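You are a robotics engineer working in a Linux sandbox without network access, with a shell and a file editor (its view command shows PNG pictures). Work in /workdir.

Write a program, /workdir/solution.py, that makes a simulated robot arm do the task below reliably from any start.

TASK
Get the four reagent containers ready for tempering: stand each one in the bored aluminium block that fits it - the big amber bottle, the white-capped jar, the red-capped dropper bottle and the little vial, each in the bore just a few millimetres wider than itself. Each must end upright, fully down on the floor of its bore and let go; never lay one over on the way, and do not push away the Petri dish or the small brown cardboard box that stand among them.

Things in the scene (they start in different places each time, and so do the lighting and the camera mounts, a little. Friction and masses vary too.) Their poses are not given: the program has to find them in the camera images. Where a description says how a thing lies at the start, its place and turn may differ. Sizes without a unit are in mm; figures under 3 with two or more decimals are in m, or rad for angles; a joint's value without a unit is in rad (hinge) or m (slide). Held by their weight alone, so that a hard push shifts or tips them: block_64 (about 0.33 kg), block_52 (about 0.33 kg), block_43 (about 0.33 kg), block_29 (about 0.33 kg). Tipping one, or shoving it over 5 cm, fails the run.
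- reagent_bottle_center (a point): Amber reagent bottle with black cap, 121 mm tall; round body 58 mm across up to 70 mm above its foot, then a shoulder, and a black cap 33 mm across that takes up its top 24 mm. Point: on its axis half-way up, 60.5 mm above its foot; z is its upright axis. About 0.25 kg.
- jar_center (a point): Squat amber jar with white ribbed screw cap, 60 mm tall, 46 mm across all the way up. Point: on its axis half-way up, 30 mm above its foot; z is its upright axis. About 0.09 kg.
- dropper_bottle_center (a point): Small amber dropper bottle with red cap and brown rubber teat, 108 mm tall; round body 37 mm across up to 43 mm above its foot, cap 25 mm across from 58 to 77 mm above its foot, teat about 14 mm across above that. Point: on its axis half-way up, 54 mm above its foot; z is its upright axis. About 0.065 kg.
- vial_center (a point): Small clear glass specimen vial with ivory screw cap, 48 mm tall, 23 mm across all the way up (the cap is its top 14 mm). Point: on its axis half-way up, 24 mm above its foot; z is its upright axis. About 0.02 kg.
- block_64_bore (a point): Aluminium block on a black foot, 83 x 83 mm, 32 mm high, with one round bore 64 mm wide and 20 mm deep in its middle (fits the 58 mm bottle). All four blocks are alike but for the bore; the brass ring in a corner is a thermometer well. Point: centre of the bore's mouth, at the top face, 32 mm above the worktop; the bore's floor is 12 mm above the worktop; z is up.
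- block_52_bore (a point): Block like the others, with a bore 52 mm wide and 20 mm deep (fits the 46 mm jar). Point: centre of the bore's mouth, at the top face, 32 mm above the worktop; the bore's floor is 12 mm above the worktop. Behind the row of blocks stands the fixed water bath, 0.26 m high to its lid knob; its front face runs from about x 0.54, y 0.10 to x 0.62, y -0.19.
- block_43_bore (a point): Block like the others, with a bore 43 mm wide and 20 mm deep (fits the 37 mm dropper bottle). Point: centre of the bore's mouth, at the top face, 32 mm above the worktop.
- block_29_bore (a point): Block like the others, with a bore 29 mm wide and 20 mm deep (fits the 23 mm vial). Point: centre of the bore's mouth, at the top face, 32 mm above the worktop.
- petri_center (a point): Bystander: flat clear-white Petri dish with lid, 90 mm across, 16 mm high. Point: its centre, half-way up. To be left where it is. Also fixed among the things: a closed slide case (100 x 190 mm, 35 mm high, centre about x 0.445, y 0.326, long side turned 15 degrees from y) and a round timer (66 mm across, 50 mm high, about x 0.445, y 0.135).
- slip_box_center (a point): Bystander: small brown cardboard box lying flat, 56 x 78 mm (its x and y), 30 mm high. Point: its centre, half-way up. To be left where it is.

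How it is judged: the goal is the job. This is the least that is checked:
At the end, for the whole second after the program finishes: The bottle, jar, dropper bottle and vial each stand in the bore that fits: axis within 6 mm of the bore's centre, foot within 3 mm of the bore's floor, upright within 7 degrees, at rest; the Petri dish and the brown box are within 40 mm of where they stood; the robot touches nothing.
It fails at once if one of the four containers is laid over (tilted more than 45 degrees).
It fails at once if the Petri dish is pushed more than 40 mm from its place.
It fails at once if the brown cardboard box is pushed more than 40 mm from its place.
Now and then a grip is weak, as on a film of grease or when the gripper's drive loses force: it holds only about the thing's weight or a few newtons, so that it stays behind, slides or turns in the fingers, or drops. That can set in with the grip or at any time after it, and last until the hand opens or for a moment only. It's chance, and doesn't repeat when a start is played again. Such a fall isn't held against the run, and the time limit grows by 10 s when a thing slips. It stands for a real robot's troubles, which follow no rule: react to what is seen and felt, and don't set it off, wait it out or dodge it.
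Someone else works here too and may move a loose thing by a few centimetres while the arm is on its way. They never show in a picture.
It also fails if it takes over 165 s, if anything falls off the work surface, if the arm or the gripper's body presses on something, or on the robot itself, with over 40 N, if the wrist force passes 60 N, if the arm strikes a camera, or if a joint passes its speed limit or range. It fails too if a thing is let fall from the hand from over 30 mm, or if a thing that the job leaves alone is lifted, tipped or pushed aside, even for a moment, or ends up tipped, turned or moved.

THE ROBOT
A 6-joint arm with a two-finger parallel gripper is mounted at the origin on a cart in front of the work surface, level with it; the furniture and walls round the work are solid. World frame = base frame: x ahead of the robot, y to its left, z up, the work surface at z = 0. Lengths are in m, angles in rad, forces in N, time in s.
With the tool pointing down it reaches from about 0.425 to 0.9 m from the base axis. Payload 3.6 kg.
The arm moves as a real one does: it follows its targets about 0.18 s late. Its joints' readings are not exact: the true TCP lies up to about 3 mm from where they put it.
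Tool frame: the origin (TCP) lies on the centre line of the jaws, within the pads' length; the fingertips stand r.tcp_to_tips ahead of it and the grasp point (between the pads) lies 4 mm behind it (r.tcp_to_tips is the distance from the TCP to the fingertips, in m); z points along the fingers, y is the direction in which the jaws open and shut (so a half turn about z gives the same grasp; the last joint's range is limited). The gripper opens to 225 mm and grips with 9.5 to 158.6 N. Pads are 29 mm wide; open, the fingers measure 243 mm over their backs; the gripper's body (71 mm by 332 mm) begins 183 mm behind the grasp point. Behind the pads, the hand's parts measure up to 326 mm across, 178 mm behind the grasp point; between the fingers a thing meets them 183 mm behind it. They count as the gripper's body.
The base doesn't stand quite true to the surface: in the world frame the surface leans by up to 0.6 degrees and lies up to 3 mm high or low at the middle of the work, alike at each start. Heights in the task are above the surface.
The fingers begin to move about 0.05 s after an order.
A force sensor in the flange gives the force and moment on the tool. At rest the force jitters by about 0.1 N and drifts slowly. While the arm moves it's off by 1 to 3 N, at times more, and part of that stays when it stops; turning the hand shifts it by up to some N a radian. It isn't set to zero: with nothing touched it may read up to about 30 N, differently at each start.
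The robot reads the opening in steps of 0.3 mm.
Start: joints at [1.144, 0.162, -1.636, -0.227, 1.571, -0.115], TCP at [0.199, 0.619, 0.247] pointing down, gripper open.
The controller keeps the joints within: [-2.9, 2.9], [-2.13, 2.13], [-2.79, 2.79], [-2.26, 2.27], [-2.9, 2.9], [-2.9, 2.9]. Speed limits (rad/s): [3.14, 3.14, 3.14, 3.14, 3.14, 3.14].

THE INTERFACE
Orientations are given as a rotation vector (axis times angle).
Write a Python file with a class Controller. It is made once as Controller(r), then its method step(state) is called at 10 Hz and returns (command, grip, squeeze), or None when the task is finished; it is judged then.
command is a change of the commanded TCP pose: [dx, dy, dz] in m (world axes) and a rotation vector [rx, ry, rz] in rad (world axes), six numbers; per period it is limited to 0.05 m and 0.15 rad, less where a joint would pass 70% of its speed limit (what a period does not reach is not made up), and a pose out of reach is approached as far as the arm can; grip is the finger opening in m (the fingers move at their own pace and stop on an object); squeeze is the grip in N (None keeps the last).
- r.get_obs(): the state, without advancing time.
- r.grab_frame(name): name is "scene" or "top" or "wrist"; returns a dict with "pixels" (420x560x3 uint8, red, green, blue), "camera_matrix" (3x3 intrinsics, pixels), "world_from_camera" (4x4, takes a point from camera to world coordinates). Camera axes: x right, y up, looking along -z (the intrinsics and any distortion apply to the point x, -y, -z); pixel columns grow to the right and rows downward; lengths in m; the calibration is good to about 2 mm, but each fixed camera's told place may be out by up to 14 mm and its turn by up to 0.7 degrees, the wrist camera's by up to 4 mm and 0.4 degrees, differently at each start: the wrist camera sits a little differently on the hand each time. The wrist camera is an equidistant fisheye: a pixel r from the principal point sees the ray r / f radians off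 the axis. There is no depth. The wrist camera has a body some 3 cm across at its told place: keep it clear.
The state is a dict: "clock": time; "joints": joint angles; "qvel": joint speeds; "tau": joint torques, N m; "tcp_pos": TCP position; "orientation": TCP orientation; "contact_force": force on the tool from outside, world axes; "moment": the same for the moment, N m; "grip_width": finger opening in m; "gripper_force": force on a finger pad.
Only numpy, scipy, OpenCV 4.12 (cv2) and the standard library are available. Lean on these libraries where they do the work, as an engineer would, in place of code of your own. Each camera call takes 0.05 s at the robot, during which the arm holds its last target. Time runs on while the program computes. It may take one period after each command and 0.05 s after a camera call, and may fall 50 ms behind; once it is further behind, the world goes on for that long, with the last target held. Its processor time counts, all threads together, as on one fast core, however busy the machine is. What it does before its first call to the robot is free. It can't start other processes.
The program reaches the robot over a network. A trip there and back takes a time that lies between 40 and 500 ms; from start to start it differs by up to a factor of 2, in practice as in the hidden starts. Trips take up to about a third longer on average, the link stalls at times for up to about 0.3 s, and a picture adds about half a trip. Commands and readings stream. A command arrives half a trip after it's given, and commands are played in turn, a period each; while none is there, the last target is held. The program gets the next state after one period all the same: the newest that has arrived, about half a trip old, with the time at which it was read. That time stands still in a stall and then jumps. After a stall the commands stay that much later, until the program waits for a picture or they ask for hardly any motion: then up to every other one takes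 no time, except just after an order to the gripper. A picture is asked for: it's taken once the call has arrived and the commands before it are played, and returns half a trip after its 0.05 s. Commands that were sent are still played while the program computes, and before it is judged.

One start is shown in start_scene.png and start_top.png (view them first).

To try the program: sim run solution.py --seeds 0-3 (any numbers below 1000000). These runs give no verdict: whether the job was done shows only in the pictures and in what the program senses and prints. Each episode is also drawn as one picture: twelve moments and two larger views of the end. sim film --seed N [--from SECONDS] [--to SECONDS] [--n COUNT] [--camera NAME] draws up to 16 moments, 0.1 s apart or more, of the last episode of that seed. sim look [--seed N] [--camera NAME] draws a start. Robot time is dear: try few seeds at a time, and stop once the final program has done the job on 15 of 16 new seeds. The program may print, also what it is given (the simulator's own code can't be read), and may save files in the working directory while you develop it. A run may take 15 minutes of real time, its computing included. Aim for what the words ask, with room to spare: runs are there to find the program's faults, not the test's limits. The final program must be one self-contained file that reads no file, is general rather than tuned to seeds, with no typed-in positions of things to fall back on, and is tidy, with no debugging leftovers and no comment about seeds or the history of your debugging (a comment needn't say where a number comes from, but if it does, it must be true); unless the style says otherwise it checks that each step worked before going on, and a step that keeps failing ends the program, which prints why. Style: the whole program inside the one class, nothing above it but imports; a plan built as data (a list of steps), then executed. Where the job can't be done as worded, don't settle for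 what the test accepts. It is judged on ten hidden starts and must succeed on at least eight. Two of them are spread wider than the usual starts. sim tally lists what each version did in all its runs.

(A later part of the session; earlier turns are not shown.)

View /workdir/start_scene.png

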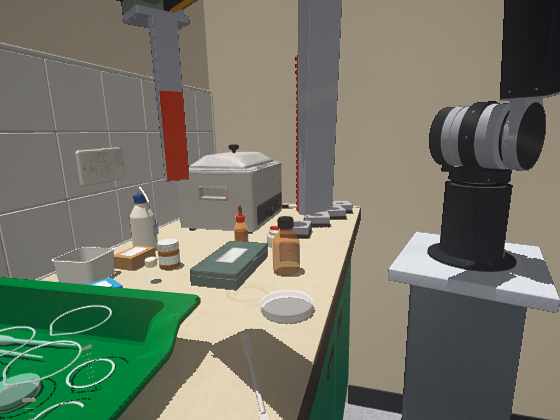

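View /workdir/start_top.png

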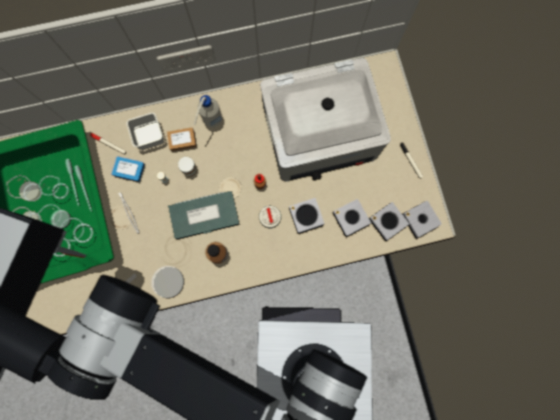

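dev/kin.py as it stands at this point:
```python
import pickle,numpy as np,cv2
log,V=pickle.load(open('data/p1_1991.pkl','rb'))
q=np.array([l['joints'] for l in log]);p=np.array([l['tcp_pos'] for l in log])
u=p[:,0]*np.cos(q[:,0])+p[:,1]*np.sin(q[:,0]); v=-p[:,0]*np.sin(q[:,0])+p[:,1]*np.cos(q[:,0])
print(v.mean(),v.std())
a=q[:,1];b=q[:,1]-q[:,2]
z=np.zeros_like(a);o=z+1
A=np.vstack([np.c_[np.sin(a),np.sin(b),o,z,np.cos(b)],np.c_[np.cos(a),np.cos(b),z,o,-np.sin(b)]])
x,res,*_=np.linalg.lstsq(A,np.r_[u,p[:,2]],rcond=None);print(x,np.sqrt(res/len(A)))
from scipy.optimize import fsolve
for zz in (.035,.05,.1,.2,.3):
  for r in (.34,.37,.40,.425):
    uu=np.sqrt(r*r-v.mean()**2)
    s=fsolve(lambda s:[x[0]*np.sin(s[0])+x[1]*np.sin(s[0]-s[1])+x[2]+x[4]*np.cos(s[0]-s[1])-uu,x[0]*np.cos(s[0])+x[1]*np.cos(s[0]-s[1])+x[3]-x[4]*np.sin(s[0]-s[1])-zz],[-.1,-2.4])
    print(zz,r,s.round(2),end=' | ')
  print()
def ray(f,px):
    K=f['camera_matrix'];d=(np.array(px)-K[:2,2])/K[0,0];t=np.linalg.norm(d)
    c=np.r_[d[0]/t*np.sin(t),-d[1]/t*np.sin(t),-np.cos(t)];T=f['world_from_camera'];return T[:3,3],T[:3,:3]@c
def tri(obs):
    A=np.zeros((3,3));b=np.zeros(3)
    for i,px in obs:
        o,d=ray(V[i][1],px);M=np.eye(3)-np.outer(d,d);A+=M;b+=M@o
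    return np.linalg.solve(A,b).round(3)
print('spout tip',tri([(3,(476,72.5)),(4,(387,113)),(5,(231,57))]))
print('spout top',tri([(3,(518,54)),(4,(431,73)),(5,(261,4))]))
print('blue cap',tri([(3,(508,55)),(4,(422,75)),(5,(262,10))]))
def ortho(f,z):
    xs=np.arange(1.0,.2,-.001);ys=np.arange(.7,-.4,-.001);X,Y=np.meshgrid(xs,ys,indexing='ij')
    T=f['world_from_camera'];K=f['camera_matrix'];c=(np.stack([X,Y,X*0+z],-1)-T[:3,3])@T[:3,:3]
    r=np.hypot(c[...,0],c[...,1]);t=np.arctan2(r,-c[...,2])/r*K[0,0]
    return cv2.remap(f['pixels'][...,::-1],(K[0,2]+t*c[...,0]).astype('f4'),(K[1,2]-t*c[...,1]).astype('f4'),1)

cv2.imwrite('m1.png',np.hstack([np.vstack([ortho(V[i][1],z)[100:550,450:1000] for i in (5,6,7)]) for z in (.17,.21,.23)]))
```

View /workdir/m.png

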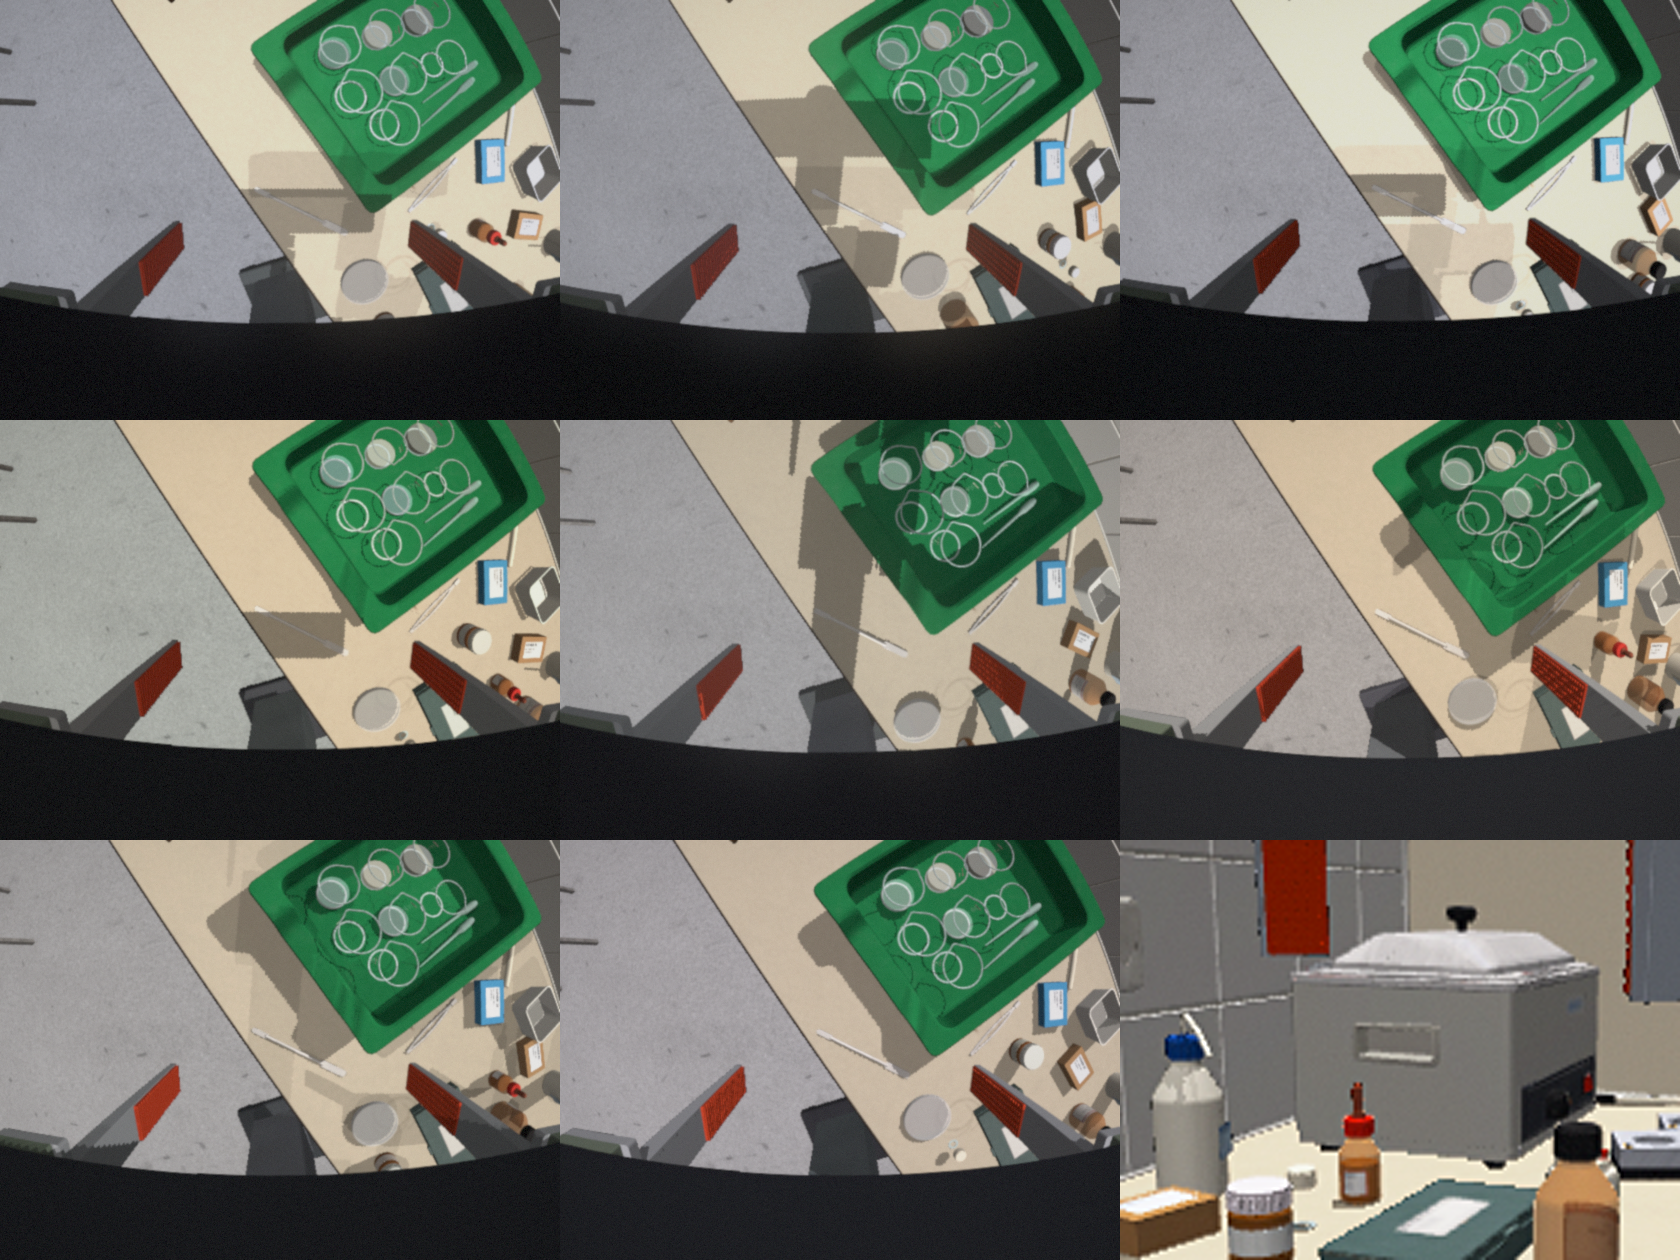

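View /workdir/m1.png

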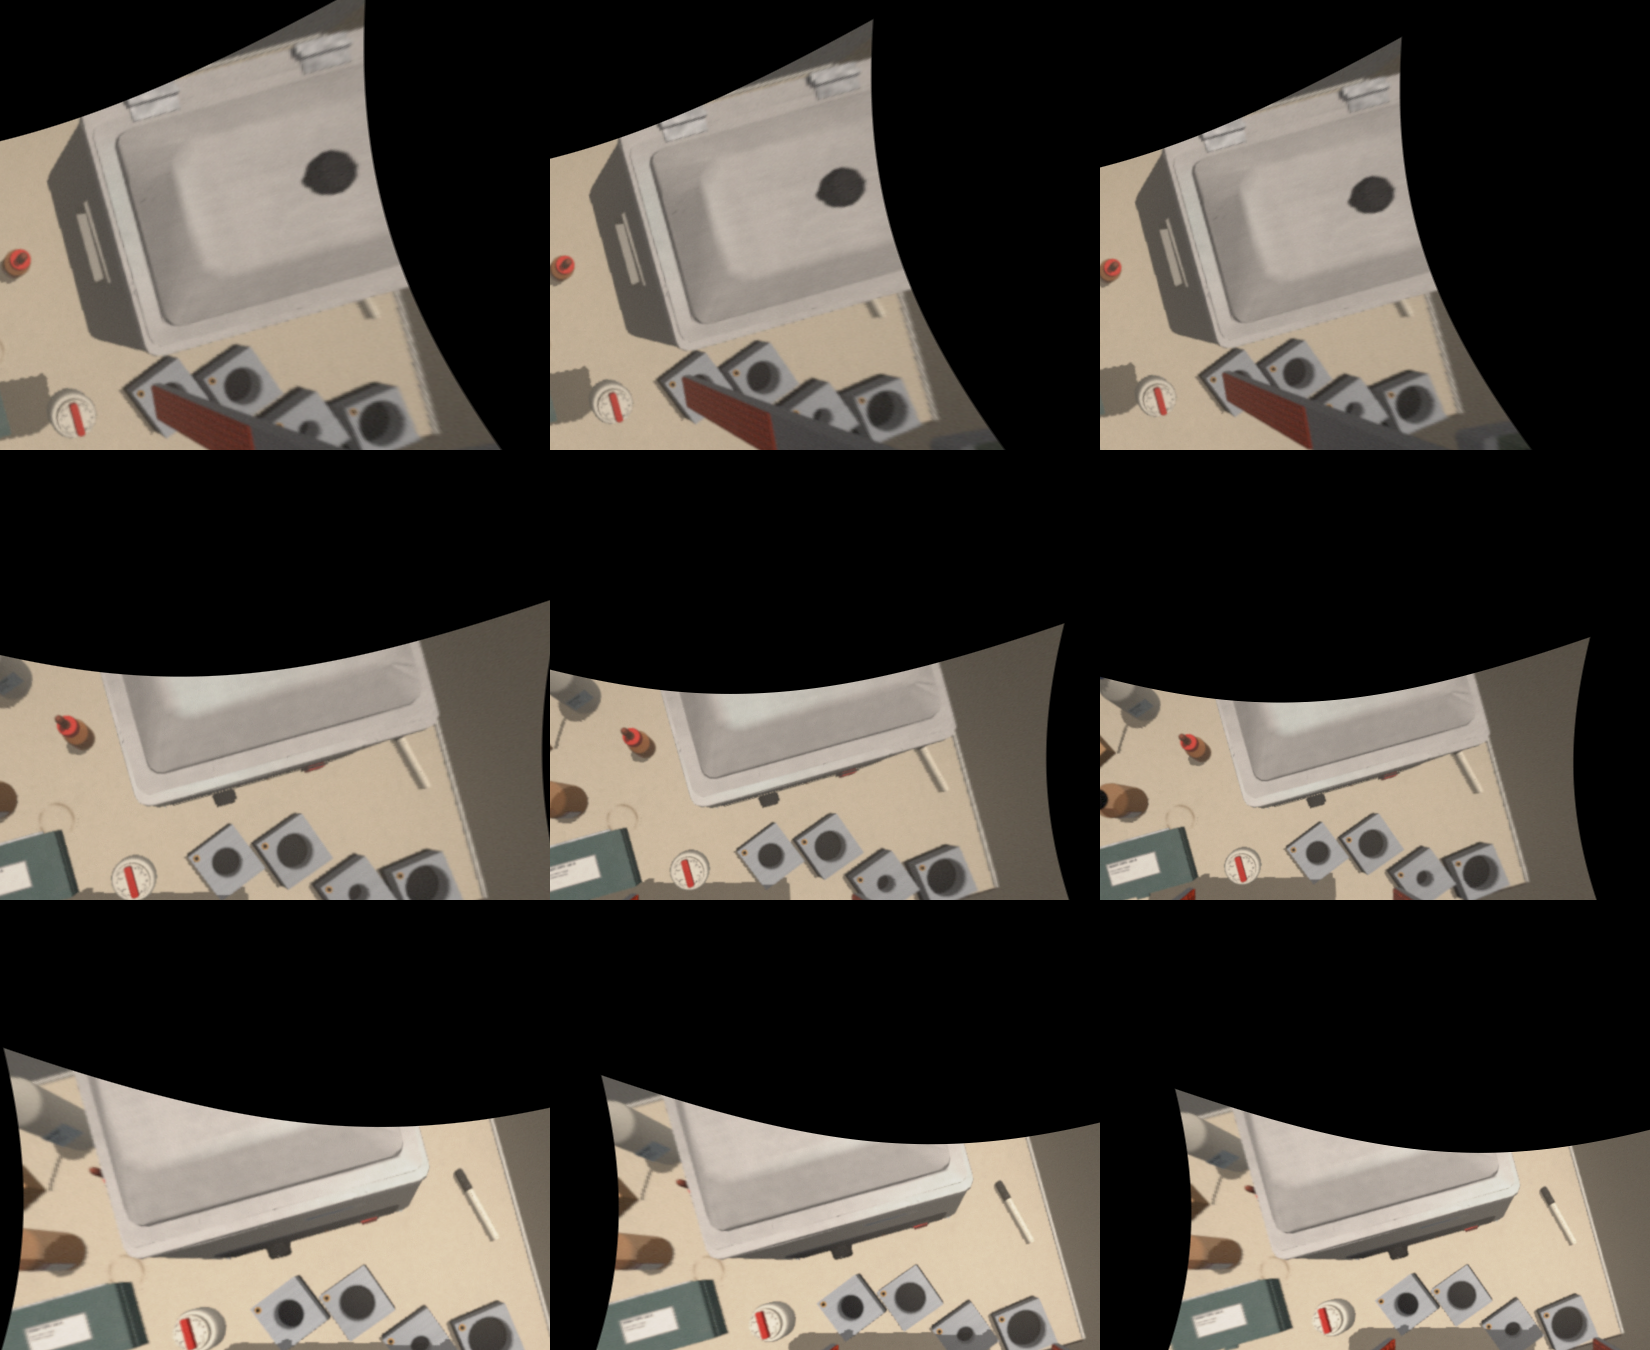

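```bash
cd /workdir; cat > dev/cal.py <<'E'
import pickle,numpy as np,cv2,glob
from scipy.spatial.transform import Rotation as Ro
from scipy.optimize import least_squares
np.set_printoptions(precision=2,suppress=True,linewidth=200)
log,V=pickle.load(open('data/p1_1991.pkl','rb'));V2=pickle.load(open('data/p1_511.pkl','rb'))[1]
K=V[3][1]['camera_matrix'];t0=np.array([.0974,-.0202,-.2859]);R0=Ro.from_rotvec([2.0951,2.0954,.2518])
def proj(P,x):
    c=(Ro.from_rotvec(x[3:6])*R0).inv().apply(P-t0-x[:3])
    return cv2.fisheye.distortPoints((c[:,:2]/-c[:,2:]*[1,-1])[None],K,np.zeros(4))[0]
def model(w,g):
    L,t,t2,tip,hw=g;P=[];N=[]
    for s in(-1,1):
        for u in np.linspace(-.011,.011,8):
            P+=[(u,s*w/2,tip),(u,s*(w/2+t2),-L)];N+=[(0,0,1),(0,0,-1)]
        for z in np.linspace(.002,-.055,12):
            P+=[(-hw,s*w/2,z),(hw,s*(w/2+t),z)];N+=[(-1,0,0),(1,0,0)]
    return np.array(P),np.array(N,float)
def edges(img,w,x,g,rng):
    red=img[...,0].astype('f4')-img[...,1]
    P,N=model(w,g);a=proj(P,x);T=np.cross(N,[0,1,0]);d=proj(P+T*1e-3,x)-a;n=d[:,::-1]*[1,-1];n/=np.linalg.norm(n,axis=1)[:,None]
    n*=np.sign(((proj(P+N*1e-3,x)-a)*n).sum(1))[:,None]
    s=np.arange(-rng,rng+.01,.25);q=(a[:,None]+s[None,:,None]*n[:,None]).astype('f4')
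    from scipy.ndimage import gaussian_filter1d as gf
    G=-gf(cv2.remap(red,q[...,0],q[...,1],cv2.INTER_CUBIC),3,axis=1,order=1,mode='nearest')
    return a+s[G.argmax(1)][:,None]*n,n
sig=np.r_[[.0025]*3,[.004]*3]
def fit(img,w,g):
    x=np.zeros(6)
    for rng in(10,4,3):
        e,n=edges(img,w,x,g,rng);P,_=model(w,g)
        f=lambda x:np.r_[((proj(P,x)-e)*n).sum(1),x/sig*.5]
        r=least_squares(f,x,loss='soft_l1',f_scale=.4,x_scale=sig);x=r.x
    return x,e,n,r.fun
D=[(cv2.imread(f)[...,::-1],.2249) for f in sorted(glob.glob('data/w/*.png'))]+[(v[1]['pixels'],v[2]['grip_width']) for v in V[2:10]+V2[2:10]]
g=np.array([.062,.002,.001,.008,.0145])
for it in range(4):
    F=[fit(i,w,g) for i,w in D]
    S=list(range(13))+[20]
    def f(p):
        gg=np.r_[p[:5]]
        return np.concatenate([np.r_[((proj(model(D[k][1],gg)[0],p[5+6*j:11+6*j])-F[k][1])*F[k][2]).sum(1),p[5+6*j:11+6*j]/sig*.5] for j,k in enumerate(S)]+[[(p[3]-.008)*1e5]])
    r=least_squares(f,np.r_[g,np.concatenate([F[k][0] for k in S])],loss='soft_l1',f_scale=.4,x_scale=.001);g=r.x[:5];print(g*1e3)
for x,e,n,r in F: print(x[:3]*1e3,np.degrees(x[3:]),np.median(abs(r)).round(2),proj(np.zeros((1,3)),x)[0])
print(np.mean([F[k][0] for k in S],0)*1e3)
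im=cv2.resize(D[13][0][...,::-1],None,fx=4,fy=4,interpolation=2)
for p in proj(model(D[13][1],g)[0],F[13][0]): cv2.circle(im,tuple(((p+.5)*4).astype(int).tolist()),1,(0,255,0),-1)
for s in(-1,1):
  for z in np.linspace(.008,-.182,20):
    for p in proj(np.array([[.0145,s*(.1125+.009),z],[.0145,s*(.1125+.02),z],[-.0145,s*.1125,z]]),F[13][0]): cv2.circle(im,tuple(((p+.5)*4).astype(int).tolist()),2,(255,255,0),-1)
for y in np.linspace(-.16,.16,30):
    for p in proj(np.array([[.0355,y,-.187]]),F[13][0]): cv2.circle(im,tuple(((p+.5)*4).astype(int).tolist()),2,(0,255,255),-1)
cv2.imwrite('m.png',im[800:1500])
E
python3 dev/cal.py
```

View /workdir/m.png

```text
[63.25  3.16  0.55  8.   12.84]
[66.61  3.58 -1.05  8.   12.67]
[68.35  3.5  -1.31  8.   12.7 ]
[77.16  3.61 -5.13  8.   12.66]
[ 3.11 -1.61  2.9 ] [-0.02 -0.   -0.28] 0.21 [301.44 242.97]
[-0.77  2.21  7.33] [-0.05 -0.01  0.  ] 0.24 [298.03 240.41]
[ 0.54 -0.9   6.11] [ 0.04 -0.16 -0.11] 0.22 [301.62 240.55]
[ 1.59 -0.09  4.02] [-0.26  0.06  0.02] 0.21 [299.18 242.02]
[-0.43  0.77  8.11] [-0.64  0.14 -0.45] 0.26 [295.63 241.96]
[2.77 2.59 6.46] [ 0.14 -0.05 -0.04] 0.21 [298.42 243.58]
[-1.56  5.1   7.89] [ 0.56 -0.1   0.03] 0.24 [298.24 239.35]
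[ 0.2  -1.31  5.39] [-0.43  0.07 -0.2 ] 0.25 [299.34 241.21]
[1.18 1.03 7.81] [ 0.07  0.05 -0.09] 0.23 [299.78 242.98]
[-2.32  4.8   4.44] [-0.08 -0.22  0.17] 0.23 [295.16 236.55]
[ 1.63 -0.56  4.44] [-0.79 -0.05 -0.24] 0.21 [296.4  241.62]
[-0.45  1.05  1.81] [-0.14 -0.03  0.18] 0.23 [298.79 238.58]
[ 1.42 -1.74  5.89] [-0.89  0.04 -0.47] 0.29 [296.79 242.5 ]
[1.47 2.85 3.84] [-0.34  0.09  0.09] 0.22 [295.7  241.99]
[1.8  2.82 7.4 ] [-0.26  0.02  0.03] 0.33 [296.25 243.23]
[1.45 2.26 4.33] [-0.37  0.08 -0.01] 0.21 [295.99 242.11]
[1.35 5.31 3.89] [0.06 0.18 0.28] 0.23 [295.5  242.38]
[0.82 3.27 3.32] [-0.21  0.26  0.05] 0.1 [295.86 242.12]
[1.87 2.25 6.63] [-0.37  0.09 -0.08] 0.33 [296.02 243.46]
[1.99 2.01 8.75] [-0.48  0.04 -0.05] 0.4 [295.9  244.07]
[2.67 0.08 3.97] [ 0.01  0.03 -0.23] 0.25 [299.94 243.08]
[ 1.87 -0.07  3.57] [-0.08  0.25 -0.2 ] 0.22 [299.67 243.34]
[2.77 0.64 3.58] [ 0.05  0.11 -0.12] 0.31 [299.73 243.45]
[2.79 2.13 2.08] [0.21 0.07 0.08] 0.28 [299.25 242.63]
[2.58 0.34 5.06] [ 0.04  0.09 -0.21] 0.24 [299.96 243.67]
[ 2.55 -1.11  3.76] [-0.2   0.07 -0.3 ] 0.25 [299.98 243.08]
[3.51 0.89 6.04] [-0.09  0.07  0.34] 0.27 [299.73 244.7 ]
[ 3.28 -0.71  6.78] [-0.32  0.05 -0.02] 0.31 [299.63 244.72]
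[ 0.68  0.82  5.47 -3.1  -0.28 -2.13]
```

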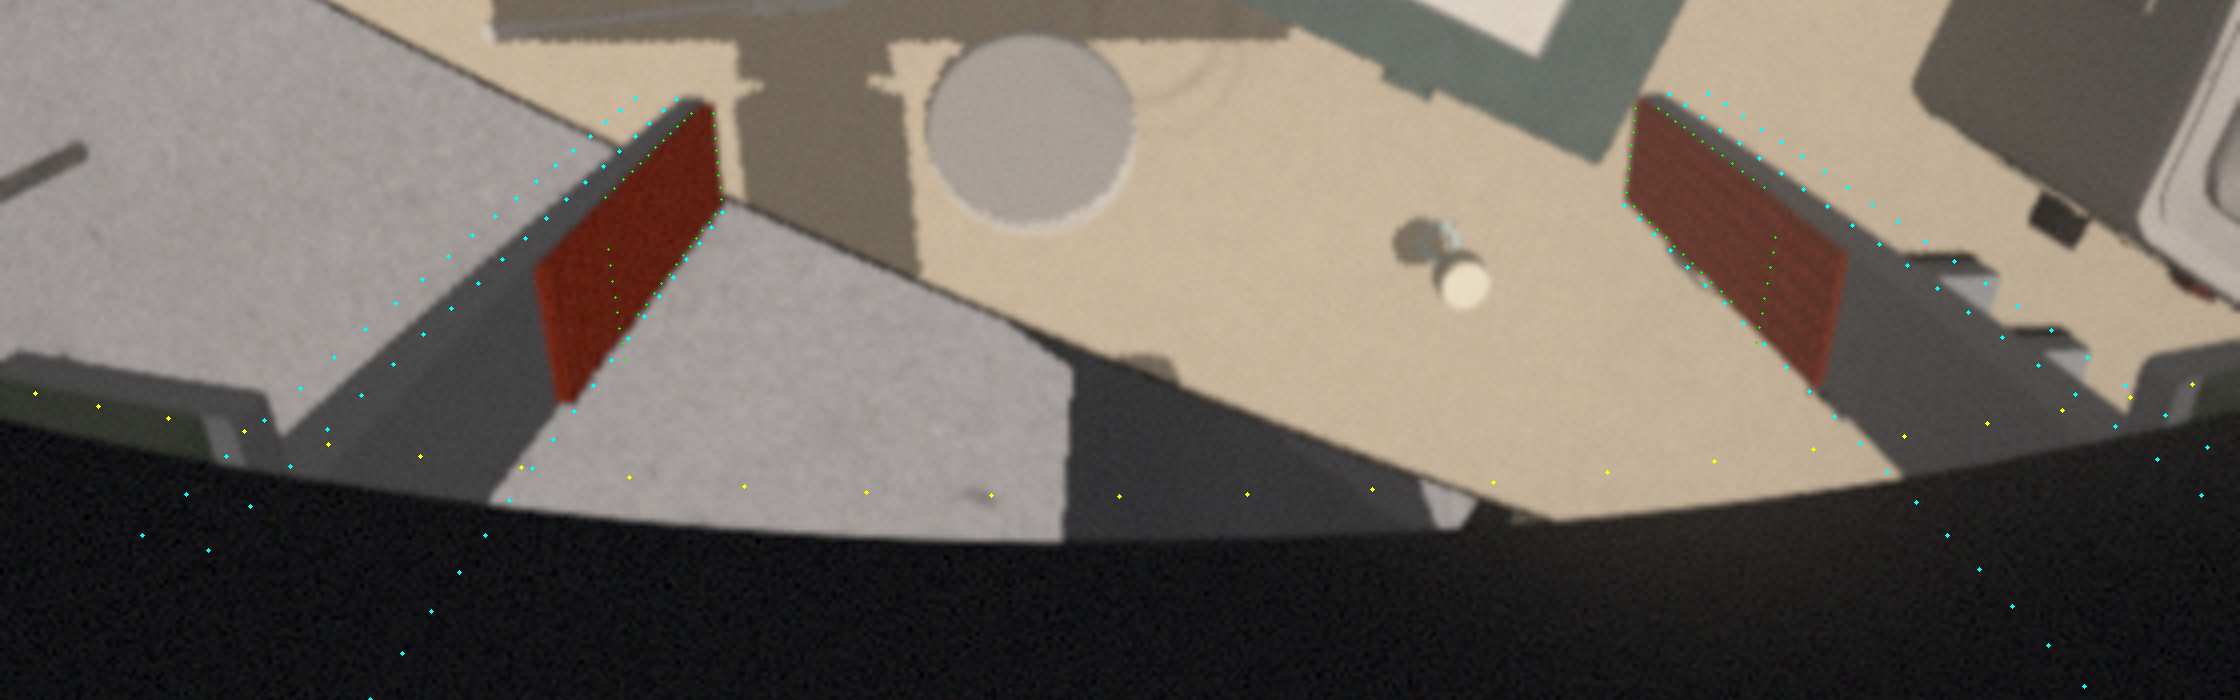

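```bash
cd /workdir; sed -i 's/g=np.array(\[.062,.002,.001,.008,.0145\])/g=np.array([.083,.003,.002,.008,.0135])/; s/np.linspace(.002,-.055,12)/np.linspace(.002,-.075,12)/' dev/cal.py
cat >> dev/cal.py <<'E'
print('BA')
from scipy.ndimage import gaussian_filter1d as gf
def pw(P,v,x,f=1):
    T=v[1]['world_from_camera'];Rt=Ro.from_matrix(T[:3,:3])*R0.inv();pt=T[:3,3]-Rt.apply(t0)
    return (proj(Rt.inv().apply(P-pt),x)-K[:2,2])*f+K[:2,2]
A=np.linspace(0,2*np.pi,40,endpoint=False);U=np.c_[np.cos(A),np.sin(A),0*A]
def back(v,px,z):
    return least_squares(lambda p:pw(np.array([[p[0],p[1],z]]),v,np.zeros(6))[0]-px,[.45,0]).x
for VV,k0,objs in((V,12,[(7,(189,184),.032,.0215,1),(7,(255,173),.032,.026,1),(7,(319,214),.032,.0145,1),(7,(383,208),.032,.032,1),(3,(341,95),.06,.023,-1),(3,(426,132),.121,.0165,1),(3,(366,271),.048,.0115,-1)]),
              (V2,20,[(7,(181,190),.032,.0215,1),(7,(250,193),.032,.0145,1),(7,(324,195),.032,.032,1),(7,(383,188),.032,.026,1),(3,(398,135),.06,.023,-1),(3,(508,149),.121,.0165,1),(3,(304,235),.048,.0115,-1)])):
    x=np.mean([F[k][0] for k in range(k0,k0+6)],0);xp=x.copy();C=np.array([[*back(VV[i],px,z),z,r] for i,px,z,r,_ in objs]);f=1
    for rng in(.008,.004,.002):
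        O=[]
        for j,o in enumerate(objs):
            for v in VV[3:]:
                T=v[1]['world_from_camera'];d=C[j,:3]-T[:3,3]
                if np.hypot(*d[:2])>-d[2]*.5: continue
                c=pw(C[j:j+1,:3],v,x,f)[0]
                if not(20<c[0]<540 and 20<c[1]<(215 if j<4 else 300)): continue
                s=np.arange(-rng,rng,.0002);P=C[j,:3]+U[:,None]*(C[j,3]+s)[None,:,None]
                q=pw(P.reshape(-1,3),v,x,f).reshape(40,-1,2).astype('f4')
                G=o[4]*gf(cv2.remap(v[1]['pixels'][...,2].astype('f4'),q[...,0],q[...,1],cv2.INTER_CUBIC),3,axis=1,order=1,mode='nearest')
                e=q[np.arange(40),G.argmax(1)];n=q[:,-1]-q[:,0];n/=np.linalg.norm(n,axis=1)[:,None];O.append((j,v,e,n))
        def fun(p):
            c=p[7:].reshape(-1,4)
            return np.concatenate([((pw(c[j,:3]+U*c[j,3],v,p[:6],1+p[6])-e)*n).sum(1) for j,v,e,n in O]+[p[:6]/sig,p[6:7]/.01])
        r=least_squares(fun,np.r_[x,f-1,C.ravel()],loss='soft_l1',f_scale=.4,x_scale=.001);x=r.x[:6];f=1+r.x[6];C=r.x[7:].reshape(-1,4)
    print(len(O),np.median(abs(r.fun)),x[:3]*1e3,np.degrees(x[3:]),f*1000,(proj(np.zeros((1,3)),x)[0]),'pads',xp[:3]*1e3,np.degrees(xp[3:]),proj(np.zeros((1,3)),xp)[0])
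    print((C-[[0,0,o[2],o[3]] for o in objs])*1e3)
E
python3 dev/cal.py
```

```text
[103.76   3.18  -7.77   8.    12.81]
[110.01   3.64 -10.3    8.    12.66]
[107.27   3.51  -8.35   8.    12.72]
[105.32   3.57  -6.8    8.    12.7 ]
[3.92 7.32 4.61] [ 1.05 -0.03  0.79] 0.3 [299.64 244.04]
[-1.11  1.15  5.95] [-0.18  0.05 -0.12] 0.24 [298.18 239.94]
[0.97 2.94 6.31] [ 0.54 -0.18  0.32] 0.26 [300.9  240.83]
[2.03 4.54 6.33] [0.17 0.07 0.71] 0.25 [297.92 243.21]
[-0.81  1.16  5.16] [-0.59  0.22 -0.42] 0.27 [295.32 241.01]
[ 1.83 -1.44  4.14] [-0.28  0.08 -0.6 ] 0.28 [299.38 242.63]
[-2.18 -0.03  5.57] [-0.08 -0.04 -0.54] 0.26 [299.24 238.37]
[0.07 5.   6.37] [0.36 0.21 0.53] 0.28 [298.09 242.07]
[1.46 6.39 8.97] [0.73 0.08 0.54] 0.29 [298.68 243.77]
[-2.91  2.52  2.67] [-0.37 -0.11 -0.08] 0.25 [295.55 235.99]
[1.66 0.78 2.94] [-0.57 -0.04 -0.16] 0.22 [296.17 241.2 ]
[-0.28  4.78  2.45] [ 0.32 -0.    0.62] 0.25 [298.04 239.07]
[1.43 1.51 3.99] [-0.49  0.09 -0.12] 0.2 [295.96 242.06]
[1.08 0.55 3.7 ] [-0.65  0.15 -0.16] 0.21 [296.05 241.89]
[ 1.83 -0.2   3.34] [-0.68 -0.03 -0.28] 0.24 [296.43 241.59]
[1.39 1.08 3.44] [-0.52  0.08 -0.17] 0.17 [296.14 241.77]
[1.3  1.07 3.31] [-0.49  0.13 -0.19] 0.22 [296.27 241.93]
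[1.13 1.5  3.39] [-0.44  0.17 -0.15] 0.2 [296.13 242.  ]
[ 0.87 -9.56  8.06] [-1.9  -0.06 -2.43] 0.77 [296.45 242.83]
[ 1.56 -3.91 11.  ] [-1.32  0.01 -1.06] 0.59 [296.18 244.52]
[3.49 6.97 5.86] [ 0.83 -0.05  0.61] 0.29 [298.52 243.98]
[3.05 5.88 5.51] [0.53 0.11 0.61] 0.25 [298.11 244.25]
[3.31 3.45 4.14] [0.39 0.04 0.2 ] 0.36 [299.12 243.76]
[3.49 5.14 5.39] [ 0.37 -0.01  0.65] 0.28 [298.14 243.98]
[3.29 7.   5.67] [0.84 0.02 0.62] 0.3 [298.55 244.1 ]
[3.37 5.15 5.13] [ 0.57 -0.    0.43] 0.26 [298.76 243.86]
[ 3.02 -0.85 11.42] [-0.3   0.11 -0.07] 0.51 [300.15 246.55]
[ 3.03 -0.02 15.74] [-0.15  0.11 -0.04] 0.46 [300.41 248.25]
[0.68 3.11 5.1  1.79 0.44 2.59]
BA
18 0.1701138364503857 [1.86 5.25 0.02] [-0.13  0.09  0.77] 1002.2099844942285 [295.27 240.89] pads [1.36 0.92 3.53] [-0.54  0.1  -0.18] [296.16 241.87]
[[ 467.36   -2.97   -4.82   -0.24]
 [ 482.15 -101.71   -6.14   -0.28]
 [ 597.32 -367.86 1530.73  -46.51]
 [ 427.71 -294.98   -6.87   -0.09]
 [ 531.01  460.34   -4.71   -1.09]
 [ 562.67  342.1   -10.59    1.34]
 [ 348.94  242.21    2.28    1.28]]
20 0.24909466193904284 [ 0.46  1.3  -0.01] [0.01 0.21 0.4 ] 993.4122652704442 [299.58 240.16] pads [3.34 5.6  5.28] [0.59 0.02 0.52] [298.54 243.99]
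[[   458.41     13.82     -0.89      0.02]
 [   451.91    -88.37      0.04     -0.28]
 [   447.2    -196.08     -2.07     -0.73]
 [   461.25   -287.7      13.37     -4.28]
 [   541.87    358.44     -1.32     -0.77]
 [   647.92    222.63    -21.76      7.46]
 [ -2480.53  -3490.99 -14358.28    312.69]]
```

```bash
cd /workdir; for s in $(seq 26 45); do f=$(sim look --seed $s --camera wrist | sed 's/picture: //'); mv $f data/w/$s.png; done
cat > dev/cal2.py <<'E'
exec(open('dev/cal.py').read().split("def model")[0])
from scipy.ndimage import gaussian_filter1d as gf
def model(w,g):
    L,t,off,tip,hw=g;P=[];N=[];w=w+2*off
    for s in(-1,1):
        for u in np.linspace(-.010,.010,10):
            P+=[(u,s*w/2,tip),(u,s*(w/2+t),-L)];N+=[(0,0,1),(0,0,-1)]
        for z in np.linspace(.0,-.085,10):
            P+=[(-hw,s*w/2,z),(hw,s*(w/2+t),z)];N+=[(-1,0,0),(1,0,0)]
    return np.array(P),np.array(N,float)
src=open('dev/cal.py').read();exec(src[src.index('def edges'):src.index('D=[')])
D=[[(cv2.imread(f)[...,::-1],.2249)] for f in sorted(glob.glob('data/w/*.png'))]+[[(v[1]['pixels'],v[2]['grip_width']) for v in W[2:11]] for W in(V,V2)]
g=np.array([.094,.003,0,.007,.013])
for it in range(3):
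    F=[[fit(i,w,g) for i,w in d] for d in D]
    def f(p):
        return np.concatenate([np.r_[np.concatenate([((proj(model(w,p[:5])[0],p[5+6*j:11+6*j])-ff[1])*ff[2]).sum(1) for (i,w),ff in zip(d,F[j])]),p[5+6*j:11+6*j]/sig*.5] for j,d in enumerate(D)])
    r=least_squares(f,np.r_[g,np.concatenate([a[0][0] for a in F])],loss='soft_l1',f_scale=.4,x_scale=.001,max_nfev=12);g=r.x[:5];print(g*1e3)
for a in F:
  for x,e,n,r in a: print(x[:3]*1e3,np.degrees(x[3:]),np.median(abs(r)).round(2),proj(np.zeros((1,3)),x)[0])
X=np.array([a[0][0] for a in F]);print(X.mean(0)*1e3,X.std(0)*1e3)
ims=[]
for k in(1,7):
  im=cv2.resize(D[-1][k][0][...,::-1],None,fx=4,fy=4,interpolation=2)
  for p in proj(model(D[-1][k][1],g)[0],F[-1][k][0]): cv2.circle(im,tuple(((p+.5)*4).astype(int).tolist()),1,(0,255,0),-1)
  ims.append(im[850:1350,400:2000])
cv2.imwrite('m.png',np.vstack(ims))
E
time python3 dev/cal2.py
```

View /workdir/m.png

```text
[95.54  2.88  0.05  3.81 12.86]
[95.57  2.84  0.09  3.9  12.88]
[95.58  2.84  0.07  3.87 12.88]
[ 3.02  2.35 -1.78] [0.5  0.04 0.13] 0.19 [300.43 241.35]
[-1.11  2.3   2.25] [-0.03  0.02  0.02] 0.02 [297.74 238.41]
[0.27 0.1  1.28] [ 0.18 -0.12 -0.  ] 0.2 [301.13 238.74]
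[1.44 0.06 0.06] [-0.23  0.05  0.01] 0.24 [298.86 240.44]
[-0.83  5.48  2.03] [-0.06  0.25  0.07] 0.17 [294.26 239.91]
[1.73 2.89 1.49] [ 0.17  0.15 -0.  ] 0.24 [298.05 241.81]
[-2.16  3.06  2.4 ] [ 0.27 -0.03 -0.15] 0.02 [298.29 237.2 ]
[-0.09  1.58  0.76] [-0.06  0.13  0.12] 0.24 [298.47 239.57]
[0.73 1.3  2.96] [ 0.1   0.11 -0.06] 0.18 [299.39 241.09]
[-2.68  5.01 -1.14] [-0.05 -0.19  0.19] 0.22 [294.86 234.44]
[ 1.81  4.49 -0.24] [-0.11 -0.07  0.27] 0.05 [295.22 239.99]
[2.87 2.59 0.52] [-0.03  0.13 -0.16] 0.02 [296.94 242.54]
[-0.19  0.09 -1.54] [ 0.26 -0.08  0.13] 0.05 [301.62 237.5 ]
[-1.46  3.77 -1.49] [ 0.13 -0.25  0.01] 0.05 [296.8  235.26]
[1.96 2.08 1.44] [0.02 0.02 0.38] 0.04 [298.83 241.15]
[ 2.07  1.29 -1.94] [-0.21 -0.12  0.08] 0.02 [297.68 239.39]
[-1.99 -0.31  0.24] [ 0.38 -0.   -0.18] 0.22 [302.3  236.83]
[-0.48  2.27  1.51] [-0.01  0.05 -0.22] 0.03 [297.41 239.07]
[-3.1   2.29 -0.59] [ 0.08 -0.13 -0.09] 0.18 [298.05 234.64]
[2.32 4.55 0.09] [0.36 0.01 0.13] 0.22 [297.44 241.15]
[ 1.87  0.55 -3.16] [-0.24  0.13  0.22] 0.17 [298.49 240.09]
[-0.14  0.68 -1.83] [ 0.02 -0.21  0.15] 0.04 [299.71 236.66]
[ 1.36  3.19 -2.55] [ 0.16 -0.18  0.04] 0.2 [297.54 238.14]
[2.26 1.41 0.85] [ 0.1  -0.02 -0.05] 0.07 [299.13 241.19]
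[-1.32  0.67 -0.11] [0.07 0.05 0.19] 0.2 [300.23 237.49]
[-0.43  2.08 -3.11] [-0.01 -0.05  0.29] 0.03 [298.25 236.79]
[ 0.35  4.7  -3.46] [-0.07  0.11  0.2 ] 0.24 [294.97 238.41]
[-2.38  2.53  2.37] [ 0.26  0.21 -0.  ] 0.03 [299.09 238.27]
[ 0.71  4.01 -0.01] [ 0.13 -0.16  0.2 ] 0.2 [296.94 238.42]
[-2.27  2.39  0.82] [ 0.23 -0.21 -0.09] 0.2 [298.81 235.51]
[0.   4.49 2.15] [0.1  0.28 0.02] 0.02 [296.05 241.01]
[ 1.9   3.41 -1.63] [0.38 0.02 0.11] 0.22 [298.7  240.15]
[1.28 4.24 0.06] [-0.11  0.1   0.14] 0.04 [295.32 240.52]
[1.18 4.21 0.02] [-0.13  0.12  0.18] 0.04 [295.3  240.52]
[1.46 4.47 0.09] [-0.09  0.07  0.23] 0.23 [295.35 240.54]
[ 1.31  4.6  -0.08] [-0.05  0.1   0.21] 0.23 [295.35 240.48]
[ 1.38  5.12 -0.13] [0.05 0.11 0.23] 0.21 [295.39 240.62]
[ 1.05  4.72 -0.27] [-0.02  0.18  0.19] 0.2 [295.34 240.64]
[ 1.15  4.87 -0.41] [0.   0.18 0.31] 0.21 [295.52 240.63]
[1.45 4.5  0.19] [-0.11  0.08  0.33] 0.23 [295.37 240.6 ]
[ 1.05  4.47 -0.53] [-0.12  0.21  0.35] 0.04 [295.36 240.64]
[ 2.73  1.13 -0.64] [ 0.14 -0.01 -0.13] 0.03 [299.41 241.19]
[ 2.64  0.53 -0.85] [ 0.01  0.05 -0.19] 0.04 [299.21 241.38]
[ 3.01  1.47 -1.11] [ 0.19  0.01 -0.11] 0.24 [299.33 241.46]
[ 3.09  1.09 -1.03] [ 0.09 -0.06 -0.07] 0.26 [299.24 241.15]
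[ 2.65  1.61 -0.8 ] [ 0.22  0.04 -0.09] 0.23 [299.36 241.34]
[ 2.81  0.95 -0.75] [ 0.08 -0.   -0.12] 0.09 [299.28 241.3 ]
[ 2.89  1.69 -0.75] [0.11 0.05 0.23] 0.24 [299.31 241.59]
[ 2.62  1.03 -0.78] [0.02 0.07 0.03] 0.23 [299.15 241.48]
[ 2.66  1.14 -1.09] [-0.01  0.04  0.14] 0.24 [299.05 241.14]
[ 0.3   2.43 -0.06  1.44  0.01  1.  ] [1.74 1.57 1.73 3.09 2.32 2.49]

real	0m52.956s
user	1m6.371s
sys	0m0.405s
```

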